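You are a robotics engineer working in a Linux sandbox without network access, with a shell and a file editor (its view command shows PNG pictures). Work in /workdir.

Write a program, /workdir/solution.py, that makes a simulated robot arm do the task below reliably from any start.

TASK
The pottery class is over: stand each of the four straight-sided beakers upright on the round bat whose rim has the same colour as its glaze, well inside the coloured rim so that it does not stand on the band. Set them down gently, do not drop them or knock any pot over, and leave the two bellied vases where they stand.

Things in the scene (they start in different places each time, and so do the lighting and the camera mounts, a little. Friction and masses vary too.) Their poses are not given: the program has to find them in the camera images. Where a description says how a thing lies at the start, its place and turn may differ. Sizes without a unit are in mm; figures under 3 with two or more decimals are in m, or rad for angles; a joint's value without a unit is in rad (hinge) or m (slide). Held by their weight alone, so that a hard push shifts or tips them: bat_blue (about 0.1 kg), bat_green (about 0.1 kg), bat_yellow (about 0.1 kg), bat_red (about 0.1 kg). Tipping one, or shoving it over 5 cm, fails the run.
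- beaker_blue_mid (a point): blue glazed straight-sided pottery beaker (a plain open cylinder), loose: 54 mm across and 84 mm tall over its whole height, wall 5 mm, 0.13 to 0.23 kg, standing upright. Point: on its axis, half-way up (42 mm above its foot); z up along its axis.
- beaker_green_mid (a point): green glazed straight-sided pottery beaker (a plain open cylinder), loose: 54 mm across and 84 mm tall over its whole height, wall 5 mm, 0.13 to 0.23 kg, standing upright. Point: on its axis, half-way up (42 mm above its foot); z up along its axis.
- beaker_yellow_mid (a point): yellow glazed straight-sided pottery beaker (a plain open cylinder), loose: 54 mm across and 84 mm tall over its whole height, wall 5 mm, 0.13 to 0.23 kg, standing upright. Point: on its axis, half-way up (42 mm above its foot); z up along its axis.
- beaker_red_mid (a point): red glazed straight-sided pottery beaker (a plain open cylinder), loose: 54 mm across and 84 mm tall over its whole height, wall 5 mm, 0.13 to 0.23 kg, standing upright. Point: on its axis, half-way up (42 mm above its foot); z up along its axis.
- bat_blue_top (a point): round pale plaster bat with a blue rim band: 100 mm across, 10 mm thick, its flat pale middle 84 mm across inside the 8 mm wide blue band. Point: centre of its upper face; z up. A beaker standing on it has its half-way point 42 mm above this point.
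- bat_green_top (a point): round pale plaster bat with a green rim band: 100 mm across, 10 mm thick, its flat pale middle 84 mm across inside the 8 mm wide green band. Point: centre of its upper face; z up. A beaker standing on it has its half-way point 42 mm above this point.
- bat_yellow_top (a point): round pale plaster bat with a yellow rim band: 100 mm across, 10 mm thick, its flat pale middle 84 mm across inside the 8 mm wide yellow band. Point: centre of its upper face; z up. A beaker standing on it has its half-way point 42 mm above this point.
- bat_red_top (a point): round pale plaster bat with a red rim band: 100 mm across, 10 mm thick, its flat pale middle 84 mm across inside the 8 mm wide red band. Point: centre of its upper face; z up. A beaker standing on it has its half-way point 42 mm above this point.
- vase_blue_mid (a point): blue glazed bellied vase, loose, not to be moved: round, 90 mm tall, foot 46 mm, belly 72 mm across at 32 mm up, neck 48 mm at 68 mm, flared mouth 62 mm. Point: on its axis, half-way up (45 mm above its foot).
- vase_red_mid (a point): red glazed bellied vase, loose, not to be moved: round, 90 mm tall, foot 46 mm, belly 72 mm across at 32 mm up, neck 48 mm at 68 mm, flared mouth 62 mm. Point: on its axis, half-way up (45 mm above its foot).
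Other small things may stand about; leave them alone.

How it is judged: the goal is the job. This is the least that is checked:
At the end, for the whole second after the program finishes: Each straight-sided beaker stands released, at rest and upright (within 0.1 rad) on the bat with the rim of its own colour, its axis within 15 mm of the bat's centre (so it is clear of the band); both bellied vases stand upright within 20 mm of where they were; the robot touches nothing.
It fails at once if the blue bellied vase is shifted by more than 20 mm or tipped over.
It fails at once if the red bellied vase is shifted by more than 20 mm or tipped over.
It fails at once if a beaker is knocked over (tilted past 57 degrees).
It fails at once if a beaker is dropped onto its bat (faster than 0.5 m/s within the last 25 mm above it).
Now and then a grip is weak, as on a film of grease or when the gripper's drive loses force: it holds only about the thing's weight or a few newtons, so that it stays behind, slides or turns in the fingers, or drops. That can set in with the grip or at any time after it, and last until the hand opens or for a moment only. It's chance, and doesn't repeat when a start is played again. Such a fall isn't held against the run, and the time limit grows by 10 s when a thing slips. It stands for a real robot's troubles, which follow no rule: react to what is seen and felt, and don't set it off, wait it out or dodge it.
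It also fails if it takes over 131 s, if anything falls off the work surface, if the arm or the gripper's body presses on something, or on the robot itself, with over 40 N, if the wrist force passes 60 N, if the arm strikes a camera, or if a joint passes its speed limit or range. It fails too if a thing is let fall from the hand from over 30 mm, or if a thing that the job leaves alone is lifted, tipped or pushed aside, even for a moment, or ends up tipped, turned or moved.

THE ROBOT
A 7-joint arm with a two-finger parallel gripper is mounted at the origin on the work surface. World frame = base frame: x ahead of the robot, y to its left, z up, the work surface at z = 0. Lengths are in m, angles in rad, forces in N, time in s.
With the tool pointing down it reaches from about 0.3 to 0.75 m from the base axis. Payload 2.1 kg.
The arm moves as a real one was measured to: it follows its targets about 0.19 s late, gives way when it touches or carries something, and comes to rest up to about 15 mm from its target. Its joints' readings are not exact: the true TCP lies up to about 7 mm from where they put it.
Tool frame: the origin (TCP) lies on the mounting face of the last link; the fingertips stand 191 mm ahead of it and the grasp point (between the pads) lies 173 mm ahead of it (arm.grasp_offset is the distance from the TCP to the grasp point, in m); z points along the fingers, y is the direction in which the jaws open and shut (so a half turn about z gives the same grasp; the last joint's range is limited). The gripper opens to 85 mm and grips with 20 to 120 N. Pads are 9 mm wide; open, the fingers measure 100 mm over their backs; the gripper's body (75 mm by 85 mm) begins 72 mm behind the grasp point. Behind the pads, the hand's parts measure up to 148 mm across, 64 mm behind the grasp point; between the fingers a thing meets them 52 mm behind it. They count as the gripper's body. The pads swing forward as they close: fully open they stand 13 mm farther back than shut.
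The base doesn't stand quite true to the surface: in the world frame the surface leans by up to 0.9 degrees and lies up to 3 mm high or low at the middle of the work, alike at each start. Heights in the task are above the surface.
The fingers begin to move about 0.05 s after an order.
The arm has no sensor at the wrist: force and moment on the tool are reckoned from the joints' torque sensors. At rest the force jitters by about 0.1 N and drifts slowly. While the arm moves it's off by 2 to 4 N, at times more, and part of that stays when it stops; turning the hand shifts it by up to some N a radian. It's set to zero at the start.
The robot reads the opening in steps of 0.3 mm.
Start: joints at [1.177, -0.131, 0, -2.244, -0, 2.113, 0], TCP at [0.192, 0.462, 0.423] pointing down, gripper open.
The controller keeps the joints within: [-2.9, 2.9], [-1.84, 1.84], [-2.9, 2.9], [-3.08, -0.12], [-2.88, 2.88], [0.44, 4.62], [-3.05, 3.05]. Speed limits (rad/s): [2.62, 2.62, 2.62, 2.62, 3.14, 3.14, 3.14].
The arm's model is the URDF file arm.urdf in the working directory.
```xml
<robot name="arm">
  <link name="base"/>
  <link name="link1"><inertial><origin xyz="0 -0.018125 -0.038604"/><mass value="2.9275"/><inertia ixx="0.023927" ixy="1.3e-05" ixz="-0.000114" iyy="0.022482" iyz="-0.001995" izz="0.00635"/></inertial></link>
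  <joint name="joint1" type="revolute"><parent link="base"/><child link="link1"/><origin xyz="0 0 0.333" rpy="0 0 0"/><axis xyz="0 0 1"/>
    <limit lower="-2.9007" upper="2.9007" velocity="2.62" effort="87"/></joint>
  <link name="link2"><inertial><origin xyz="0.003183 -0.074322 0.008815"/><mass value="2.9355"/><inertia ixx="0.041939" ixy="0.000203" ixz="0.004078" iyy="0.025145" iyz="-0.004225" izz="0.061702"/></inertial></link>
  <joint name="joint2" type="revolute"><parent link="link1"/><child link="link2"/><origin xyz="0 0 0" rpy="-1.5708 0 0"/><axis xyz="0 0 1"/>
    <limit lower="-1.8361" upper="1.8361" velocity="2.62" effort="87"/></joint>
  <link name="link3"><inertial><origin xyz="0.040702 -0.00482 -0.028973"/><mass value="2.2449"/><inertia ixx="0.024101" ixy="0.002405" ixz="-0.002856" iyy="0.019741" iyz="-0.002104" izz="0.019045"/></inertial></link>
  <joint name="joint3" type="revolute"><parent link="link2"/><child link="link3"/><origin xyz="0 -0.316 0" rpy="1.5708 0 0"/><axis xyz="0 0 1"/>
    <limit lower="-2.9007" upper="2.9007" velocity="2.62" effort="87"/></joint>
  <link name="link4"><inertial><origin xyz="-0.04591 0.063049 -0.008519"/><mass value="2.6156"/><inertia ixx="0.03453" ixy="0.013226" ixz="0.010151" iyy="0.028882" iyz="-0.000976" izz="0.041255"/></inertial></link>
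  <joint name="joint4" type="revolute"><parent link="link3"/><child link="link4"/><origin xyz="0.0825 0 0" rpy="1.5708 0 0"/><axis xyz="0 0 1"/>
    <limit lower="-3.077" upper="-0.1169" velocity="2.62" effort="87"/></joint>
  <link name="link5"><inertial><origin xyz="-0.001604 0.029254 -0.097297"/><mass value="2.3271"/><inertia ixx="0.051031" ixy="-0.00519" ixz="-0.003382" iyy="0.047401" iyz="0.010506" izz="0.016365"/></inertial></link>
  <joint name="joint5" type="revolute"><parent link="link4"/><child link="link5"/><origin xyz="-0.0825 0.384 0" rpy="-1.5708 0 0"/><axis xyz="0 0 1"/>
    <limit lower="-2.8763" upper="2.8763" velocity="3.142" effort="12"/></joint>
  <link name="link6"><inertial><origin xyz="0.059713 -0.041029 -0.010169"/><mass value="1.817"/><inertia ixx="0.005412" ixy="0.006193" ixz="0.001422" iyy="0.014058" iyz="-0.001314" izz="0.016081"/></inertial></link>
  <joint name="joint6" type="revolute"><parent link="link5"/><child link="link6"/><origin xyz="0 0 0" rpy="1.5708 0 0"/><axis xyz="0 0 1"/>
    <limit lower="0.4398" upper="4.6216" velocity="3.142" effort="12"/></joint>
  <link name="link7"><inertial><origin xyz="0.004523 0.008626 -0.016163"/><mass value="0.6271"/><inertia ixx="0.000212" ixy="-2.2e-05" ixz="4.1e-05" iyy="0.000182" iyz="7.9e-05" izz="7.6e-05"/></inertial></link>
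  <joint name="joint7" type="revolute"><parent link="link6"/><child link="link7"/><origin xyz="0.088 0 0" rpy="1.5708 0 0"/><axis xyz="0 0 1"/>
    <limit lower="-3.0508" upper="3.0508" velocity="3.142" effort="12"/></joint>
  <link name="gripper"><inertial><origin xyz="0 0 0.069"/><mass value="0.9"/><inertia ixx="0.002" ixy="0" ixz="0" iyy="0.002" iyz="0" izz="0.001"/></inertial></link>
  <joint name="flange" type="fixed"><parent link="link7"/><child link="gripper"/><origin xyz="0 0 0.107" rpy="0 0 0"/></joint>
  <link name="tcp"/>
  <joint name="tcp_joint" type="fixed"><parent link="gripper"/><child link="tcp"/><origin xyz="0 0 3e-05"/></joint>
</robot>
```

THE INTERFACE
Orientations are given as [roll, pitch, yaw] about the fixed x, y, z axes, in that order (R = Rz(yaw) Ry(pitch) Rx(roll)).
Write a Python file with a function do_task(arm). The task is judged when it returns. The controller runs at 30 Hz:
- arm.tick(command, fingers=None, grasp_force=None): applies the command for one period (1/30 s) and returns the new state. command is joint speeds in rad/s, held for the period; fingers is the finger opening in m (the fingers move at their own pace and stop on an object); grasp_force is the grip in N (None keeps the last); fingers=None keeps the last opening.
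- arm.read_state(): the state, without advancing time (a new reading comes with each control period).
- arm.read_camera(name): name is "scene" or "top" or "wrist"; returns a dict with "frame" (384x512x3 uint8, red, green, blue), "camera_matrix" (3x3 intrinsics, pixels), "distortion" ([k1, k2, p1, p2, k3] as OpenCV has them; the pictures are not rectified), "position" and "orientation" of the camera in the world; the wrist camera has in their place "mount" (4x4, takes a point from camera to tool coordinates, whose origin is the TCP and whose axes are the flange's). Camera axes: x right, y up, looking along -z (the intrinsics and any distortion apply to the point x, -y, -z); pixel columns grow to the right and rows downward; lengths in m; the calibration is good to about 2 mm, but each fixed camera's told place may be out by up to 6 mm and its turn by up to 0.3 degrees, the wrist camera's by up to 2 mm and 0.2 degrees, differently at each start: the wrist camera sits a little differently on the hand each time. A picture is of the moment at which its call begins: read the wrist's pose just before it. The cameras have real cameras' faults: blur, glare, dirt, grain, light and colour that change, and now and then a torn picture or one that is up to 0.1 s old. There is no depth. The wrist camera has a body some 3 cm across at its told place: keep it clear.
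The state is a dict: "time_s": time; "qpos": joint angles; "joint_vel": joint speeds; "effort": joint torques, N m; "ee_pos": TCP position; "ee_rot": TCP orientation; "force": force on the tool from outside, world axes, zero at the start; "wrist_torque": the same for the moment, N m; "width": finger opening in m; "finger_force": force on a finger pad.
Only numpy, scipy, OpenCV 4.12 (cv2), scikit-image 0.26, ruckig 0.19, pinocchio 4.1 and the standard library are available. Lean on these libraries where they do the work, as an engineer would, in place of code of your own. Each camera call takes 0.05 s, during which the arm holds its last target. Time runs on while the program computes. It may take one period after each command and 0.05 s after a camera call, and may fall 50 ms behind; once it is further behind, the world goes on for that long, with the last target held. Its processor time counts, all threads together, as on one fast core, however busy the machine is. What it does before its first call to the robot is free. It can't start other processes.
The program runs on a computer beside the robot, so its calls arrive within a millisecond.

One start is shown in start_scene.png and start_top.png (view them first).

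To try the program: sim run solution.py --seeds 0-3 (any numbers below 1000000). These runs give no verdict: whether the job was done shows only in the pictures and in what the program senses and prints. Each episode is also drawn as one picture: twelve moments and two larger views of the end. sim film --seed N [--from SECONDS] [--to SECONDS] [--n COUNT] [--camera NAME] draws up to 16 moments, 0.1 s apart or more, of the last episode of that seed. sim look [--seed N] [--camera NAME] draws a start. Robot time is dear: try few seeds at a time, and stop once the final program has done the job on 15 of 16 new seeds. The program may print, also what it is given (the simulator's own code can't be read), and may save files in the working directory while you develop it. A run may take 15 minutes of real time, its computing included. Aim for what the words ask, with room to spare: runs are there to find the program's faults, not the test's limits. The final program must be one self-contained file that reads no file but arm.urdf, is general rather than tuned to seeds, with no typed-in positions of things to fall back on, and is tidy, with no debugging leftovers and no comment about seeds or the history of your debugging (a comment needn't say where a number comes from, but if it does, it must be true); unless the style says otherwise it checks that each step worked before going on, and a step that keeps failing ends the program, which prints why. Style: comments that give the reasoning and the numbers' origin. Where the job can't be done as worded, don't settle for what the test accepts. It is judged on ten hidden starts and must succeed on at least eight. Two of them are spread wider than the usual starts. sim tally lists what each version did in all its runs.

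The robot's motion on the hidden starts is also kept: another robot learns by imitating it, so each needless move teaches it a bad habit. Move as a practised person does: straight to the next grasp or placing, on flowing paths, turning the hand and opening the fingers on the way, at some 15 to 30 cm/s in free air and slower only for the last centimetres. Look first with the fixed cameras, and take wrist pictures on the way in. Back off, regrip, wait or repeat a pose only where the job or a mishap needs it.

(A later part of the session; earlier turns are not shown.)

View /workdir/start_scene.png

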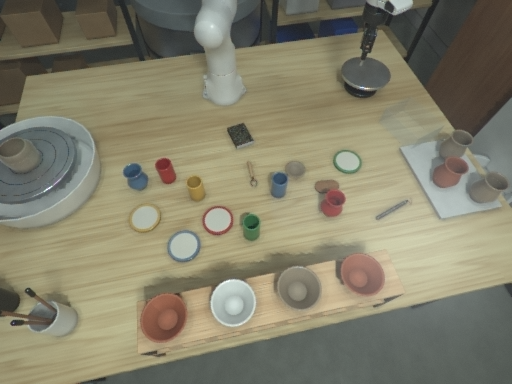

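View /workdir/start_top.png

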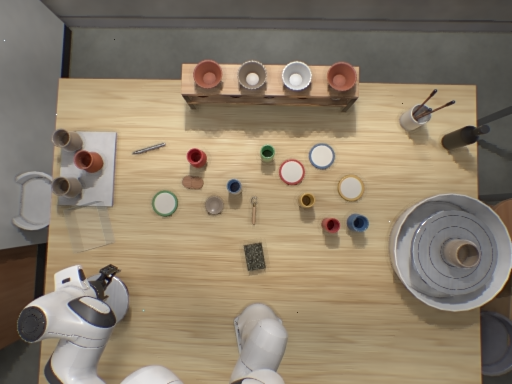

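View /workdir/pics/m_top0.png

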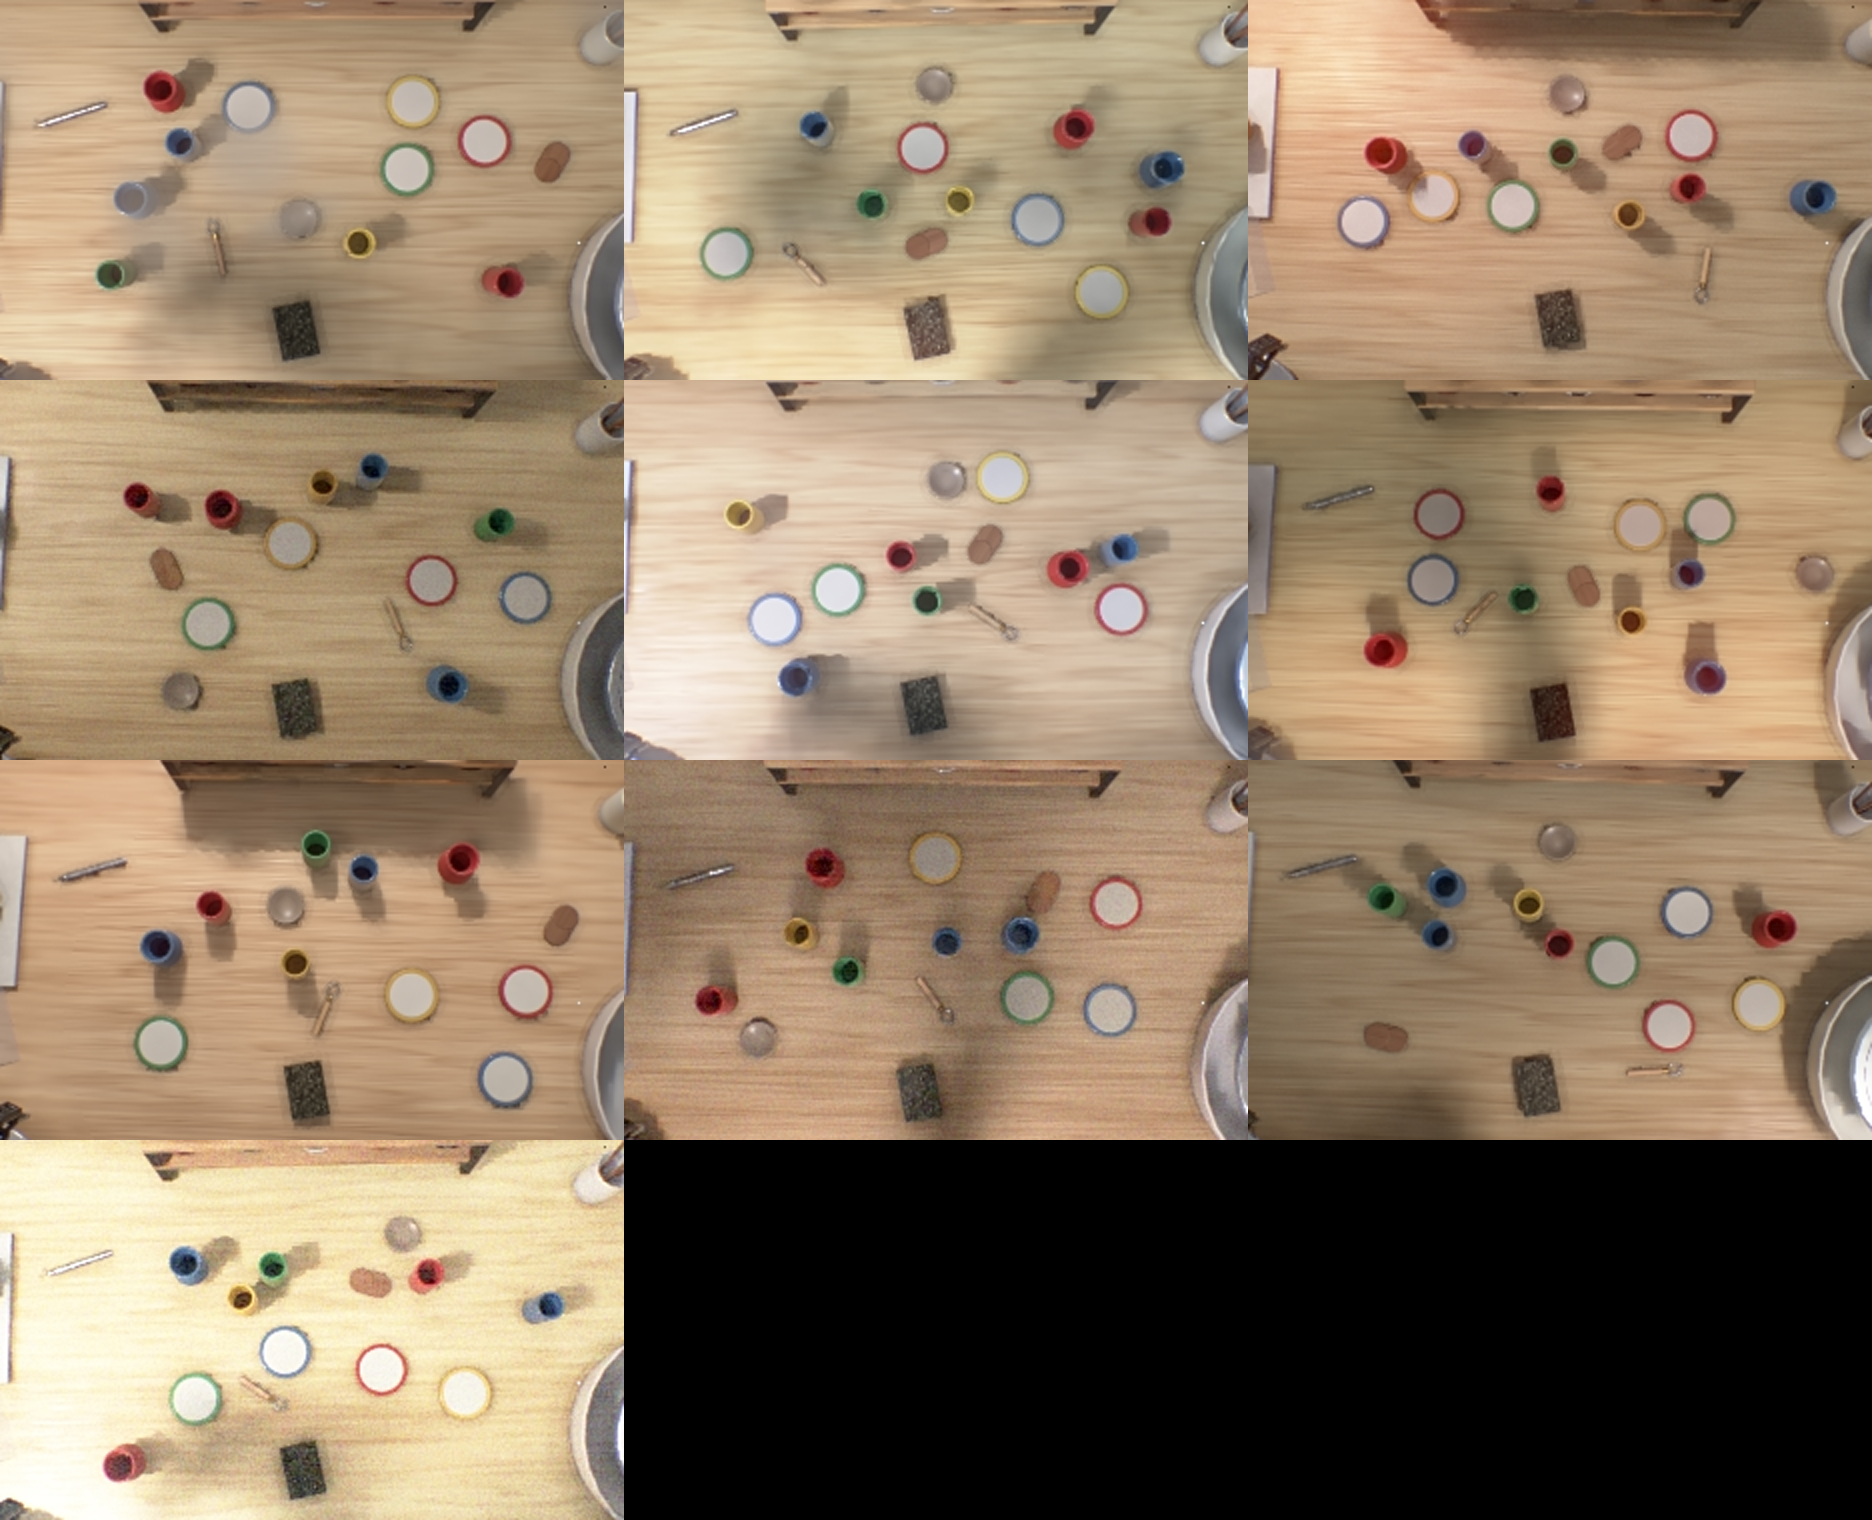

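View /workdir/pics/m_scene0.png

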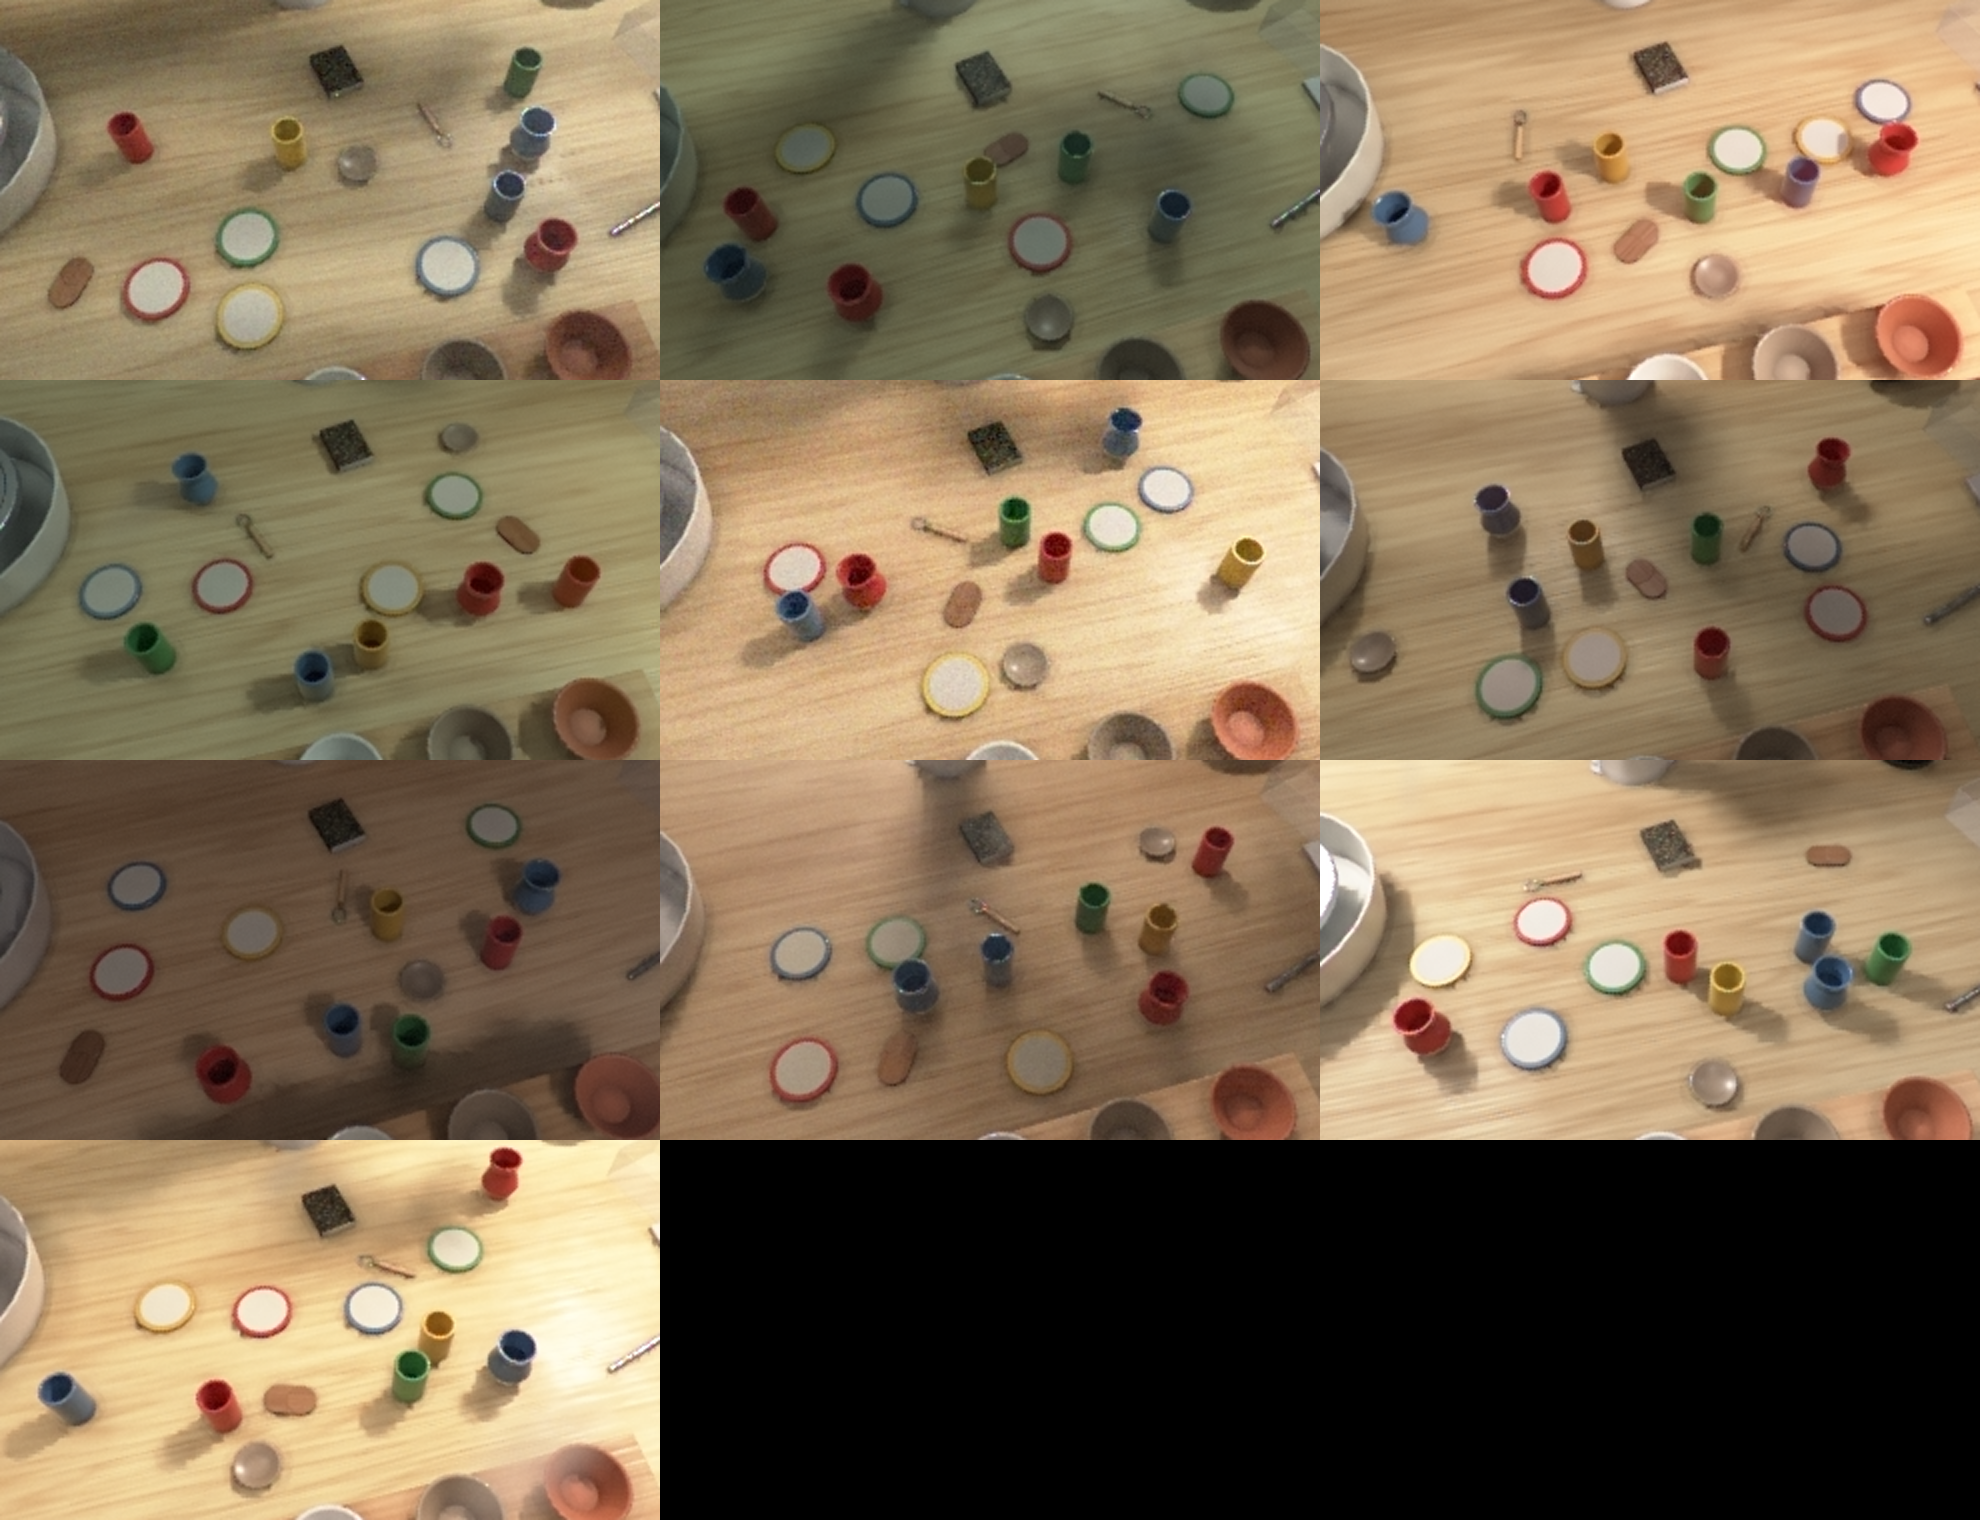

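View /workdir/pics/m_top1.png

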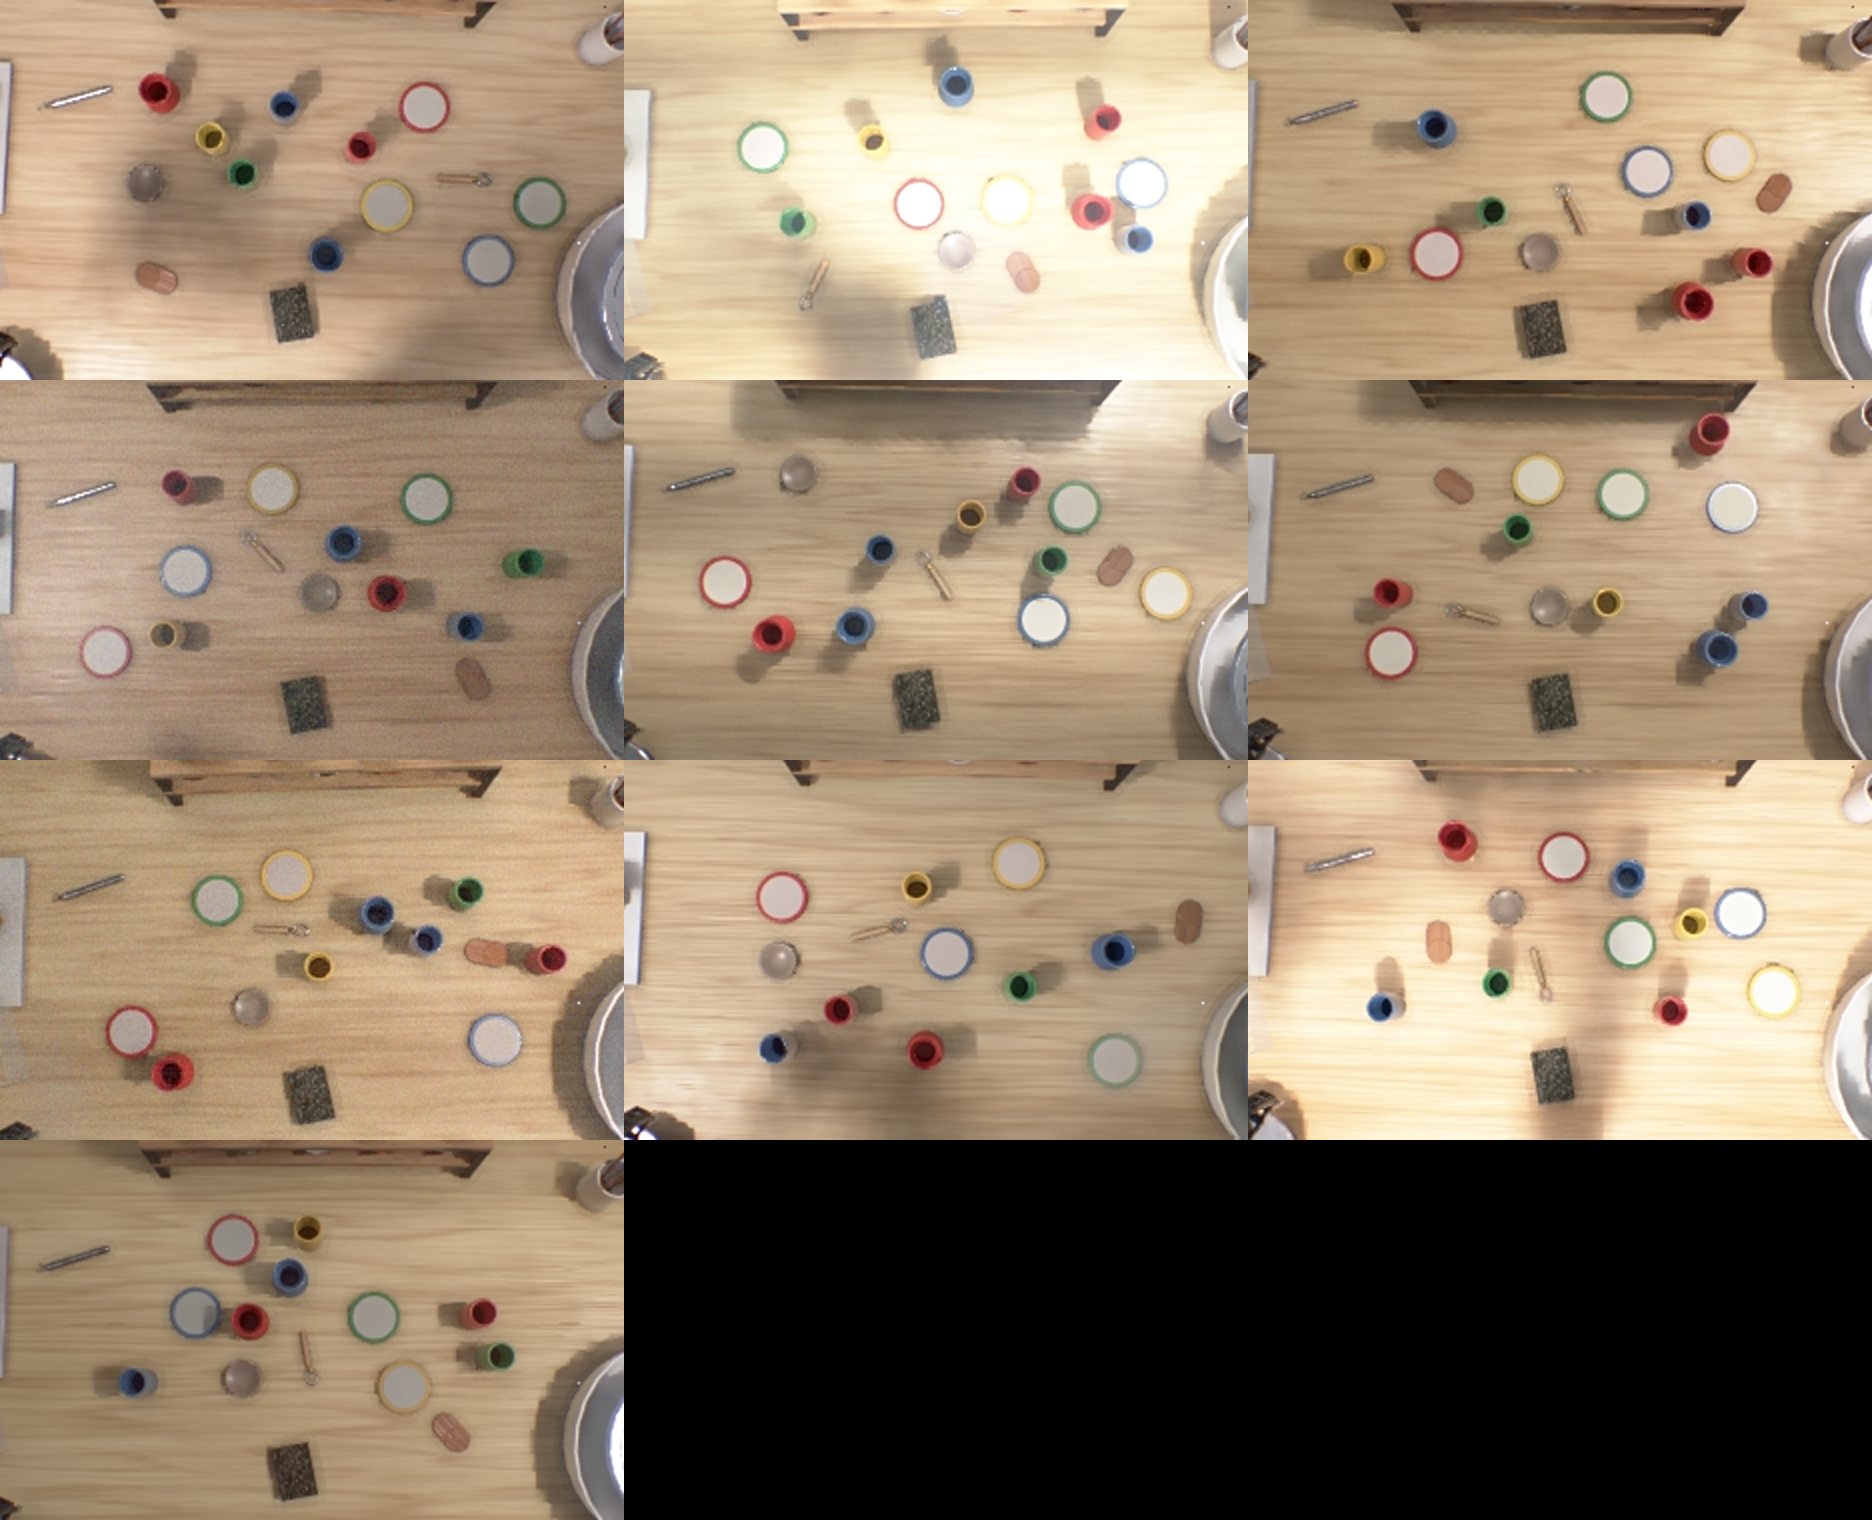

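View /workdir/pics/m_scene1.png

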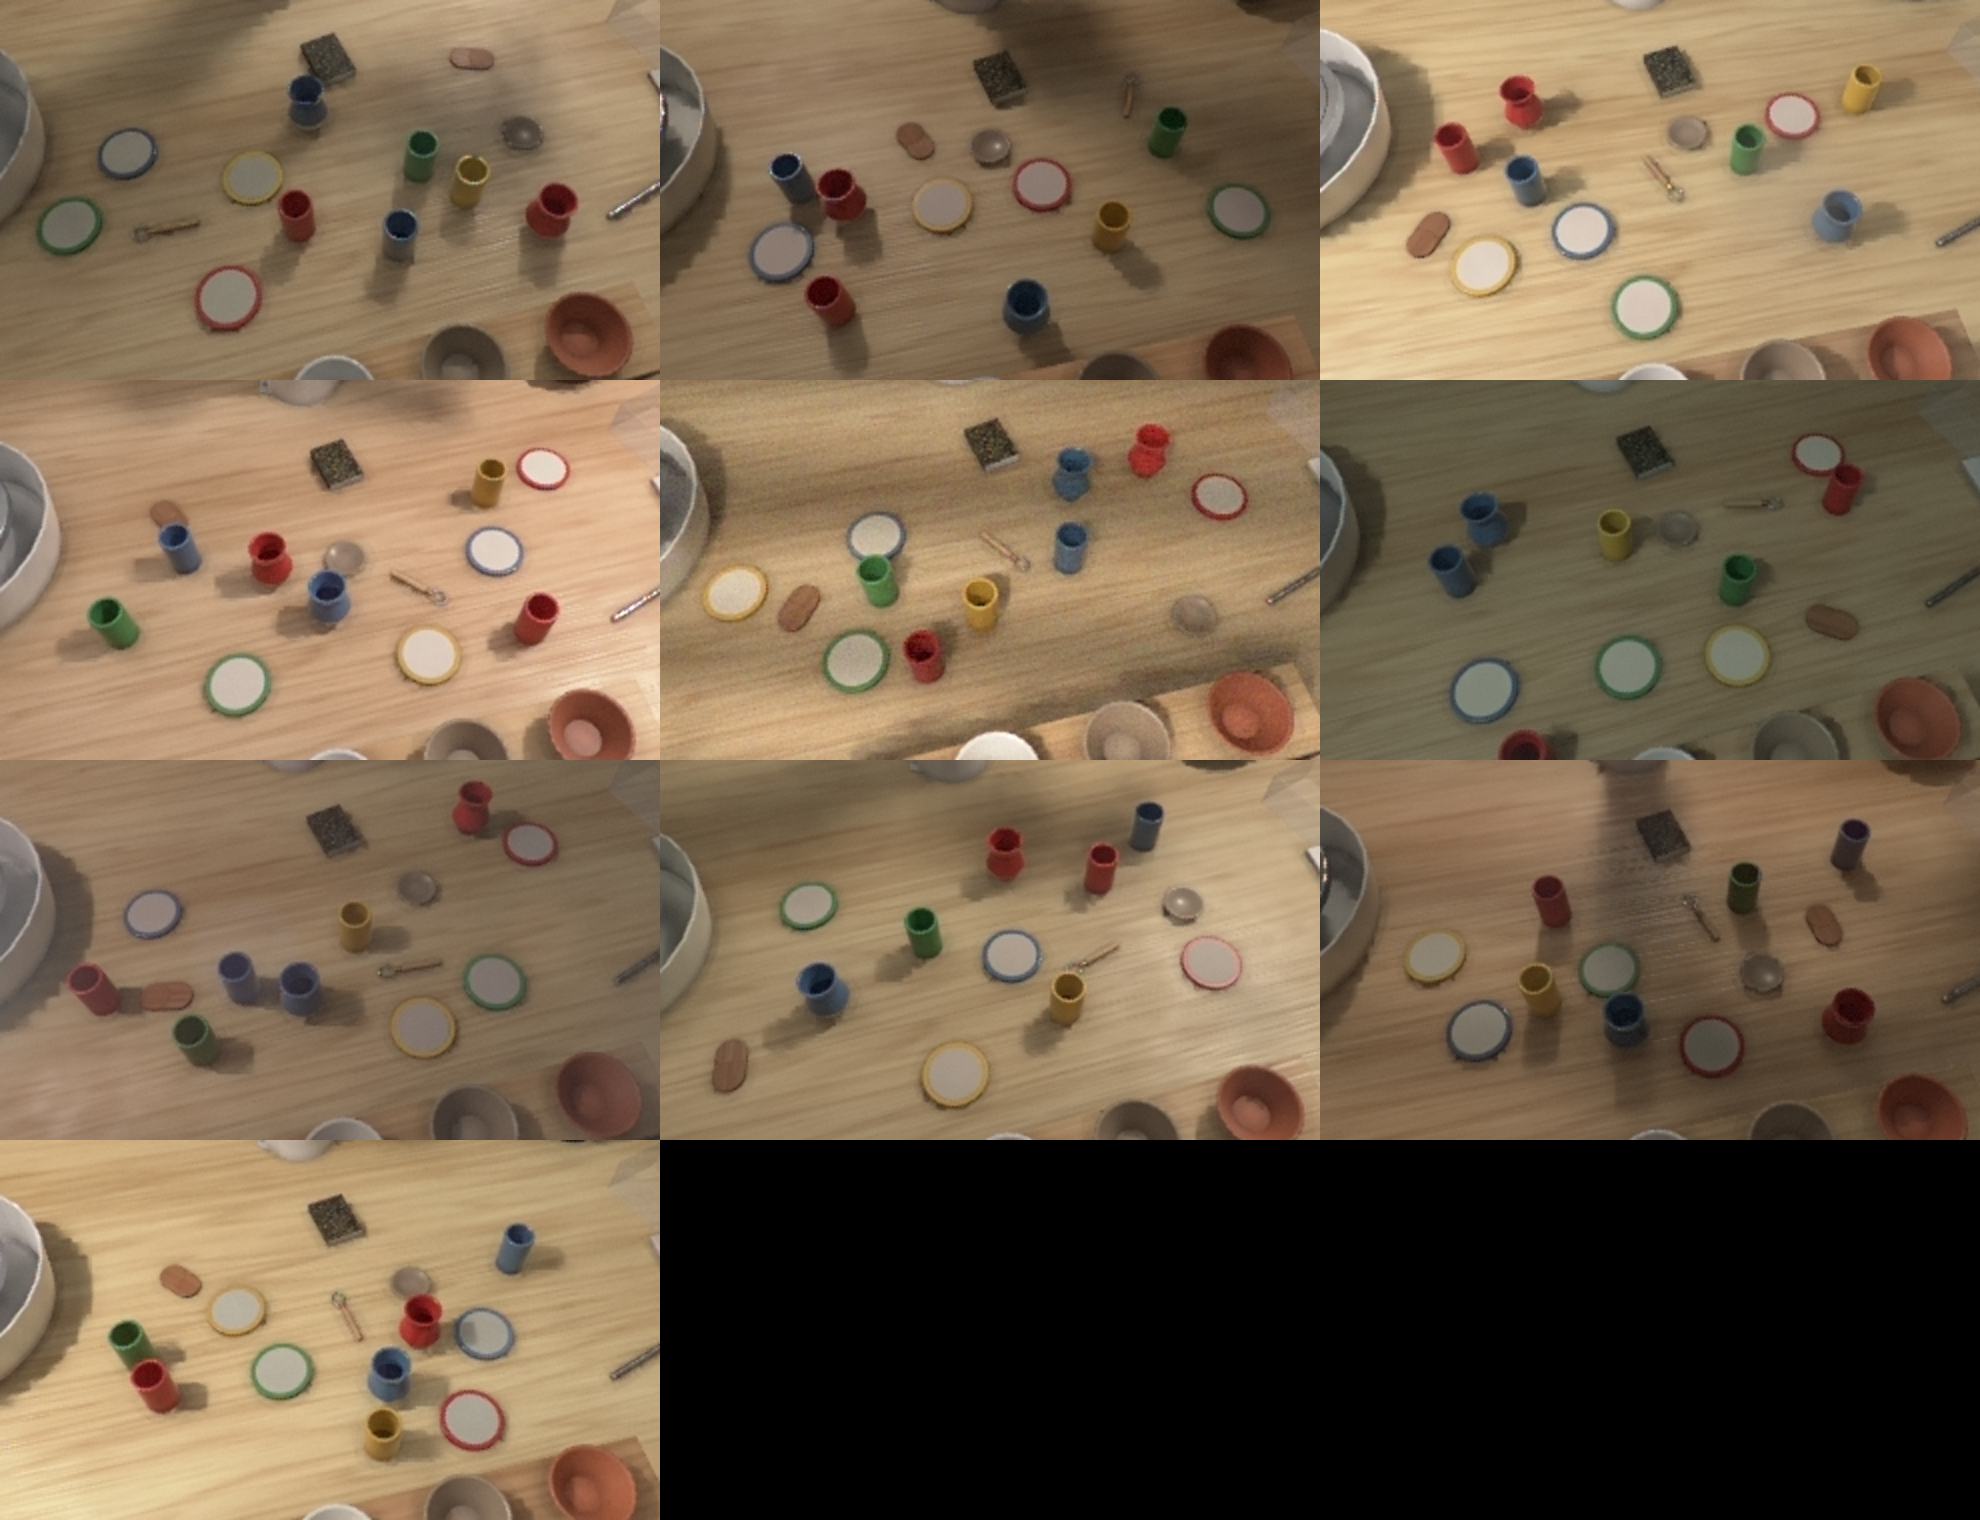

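```bash
cd /workdir; cat > feat.py <<'E'
import pickle,cv2,numpy as np
def load(i,cam):
    d=pickle.load(open(f'data/start{i}.pkl','rb'))
    return np.median([d[cam,k]['frame'] for k in range(3)],0).astype(np.uint8),d[cam,0]
def feats(im):
    bg=cv2.resize(cv2.medianBlur(cv2.resize(im,None,fx=.25,fy=.25,interpolation=cv2.INTER_AREA),19),im.shape[1::-1])
    L=np.log(cv2.GaussianBlur(im.astype(np.float32),(0,0),.6)+12)-np.log(bg+12.)
    return L
if __name__=='__main__':
  for cam,crop in (('top',(slice(100,290),slice(100,412))),('scene',(slice(100,290),slice(70,400)))):
    ims=[]
    for i in (0,1,2,4,5,7,9,11,13,15,16,18):
        L=feats(load(i,cam)[0]); c=L-L.mean(2,keepdims=True)
        ims.append(cv2.resize(np.clip(128+c*350,0,255).astype(np.uint8)[crop],None,fx=2,fy=2))
    cv2.imwrite(f'pics/f_{cam}.png',np.vstack([np.hstack(ims[r*3:r*3+3]) for r in range(4)])[...,::-1])
E
python3 feat.py
cat > tri.py <<'E'
from feat import *
from scipy.spatial.transform import Rotation as Ro
def ray(c,uv):
    p=cv2.undistortPoints(np.array([[uv]],float),c['camera_matrix'],c['distortion'])[0,0]
    return c['position'],Ro.from_euler('xyz',c['orientation']).apply([p[0],-p[1],-1])
def tri(a,b):
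    (p,d),(q,e)=a,b; t=np.linalg.lstsq(np.c_[d,-e],q-p,rcond=None)[0]; return (p+t[0]*d).round(3),(q+t[1]*e).round(3)
T=load(0,'top')[1];S=load(0,'scene')[1]
for n,a,b in [('bowl',(195,78),(364,275)),('bowl',(332,77),(168,323)),('shelf near',(168,91),(392,250)),('shelf near',(349,91),(141,308)),('band wheel',(88,318),(362,70)),('wheelpot',(465,254),(12,153)),('sponge',(248,264),(237,134)),('dish',(249,209),(248,181)),('red beaker',(355,241),(132,162))]:
    print(n,tri(ray(T,a),ray(S,b)))
for n,a in [('wheel rim',(386,252))]:
    p,d=ray(T,a)
    for z in (.1,.15,.2): print(n,p+d*(z-p[2])/d[2])
E
python3 tri.py
```

View /workdir/pics/f_top.png

View /workdir/pics/f_scene.png

```text
bowl (array([0.886, 0.187, 0.225]), array([0.886, 0.186, 0.225]))
bowl (array([ 0.885, -0.258,  0.232]), array([ 0.885, -0.257,  0.232]))
shelf near (array([0.845, 0.276, 0.22 ]), array([0.845, 0.277, 0.221]))
shelf near (array([ 0.84 , -0.313,  0.226]), array([ 0.84 , -0.312,  0.225]))
band wheel (array([0.088, 0.576, 0.089]), array([0.088, 0.576, 0.089]))
wheelpot (array([ 0.311, -0.672,  0.208]), array([ 0.31 , -0.665,  0.203]))
sponge (array([0.265, 0.02 , 0.048]), array([0.264, 0.016, 0.048]))
dish (array([0.465, 0.016, 0.034]), array([0.464, 0.011, 0.034]))
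red beaker (array([ 0.348, -0.353,  0.107]), array([ 0.349, -0.351,  0.107]))
wheel rim [ 0.30833683 -0.46432981  0.1       ]
wheel rim [ 0.31378848 -0.44310025  0.15      ]
wheel rim [ 0.31924014 -0.42187069  0.2       ]
```

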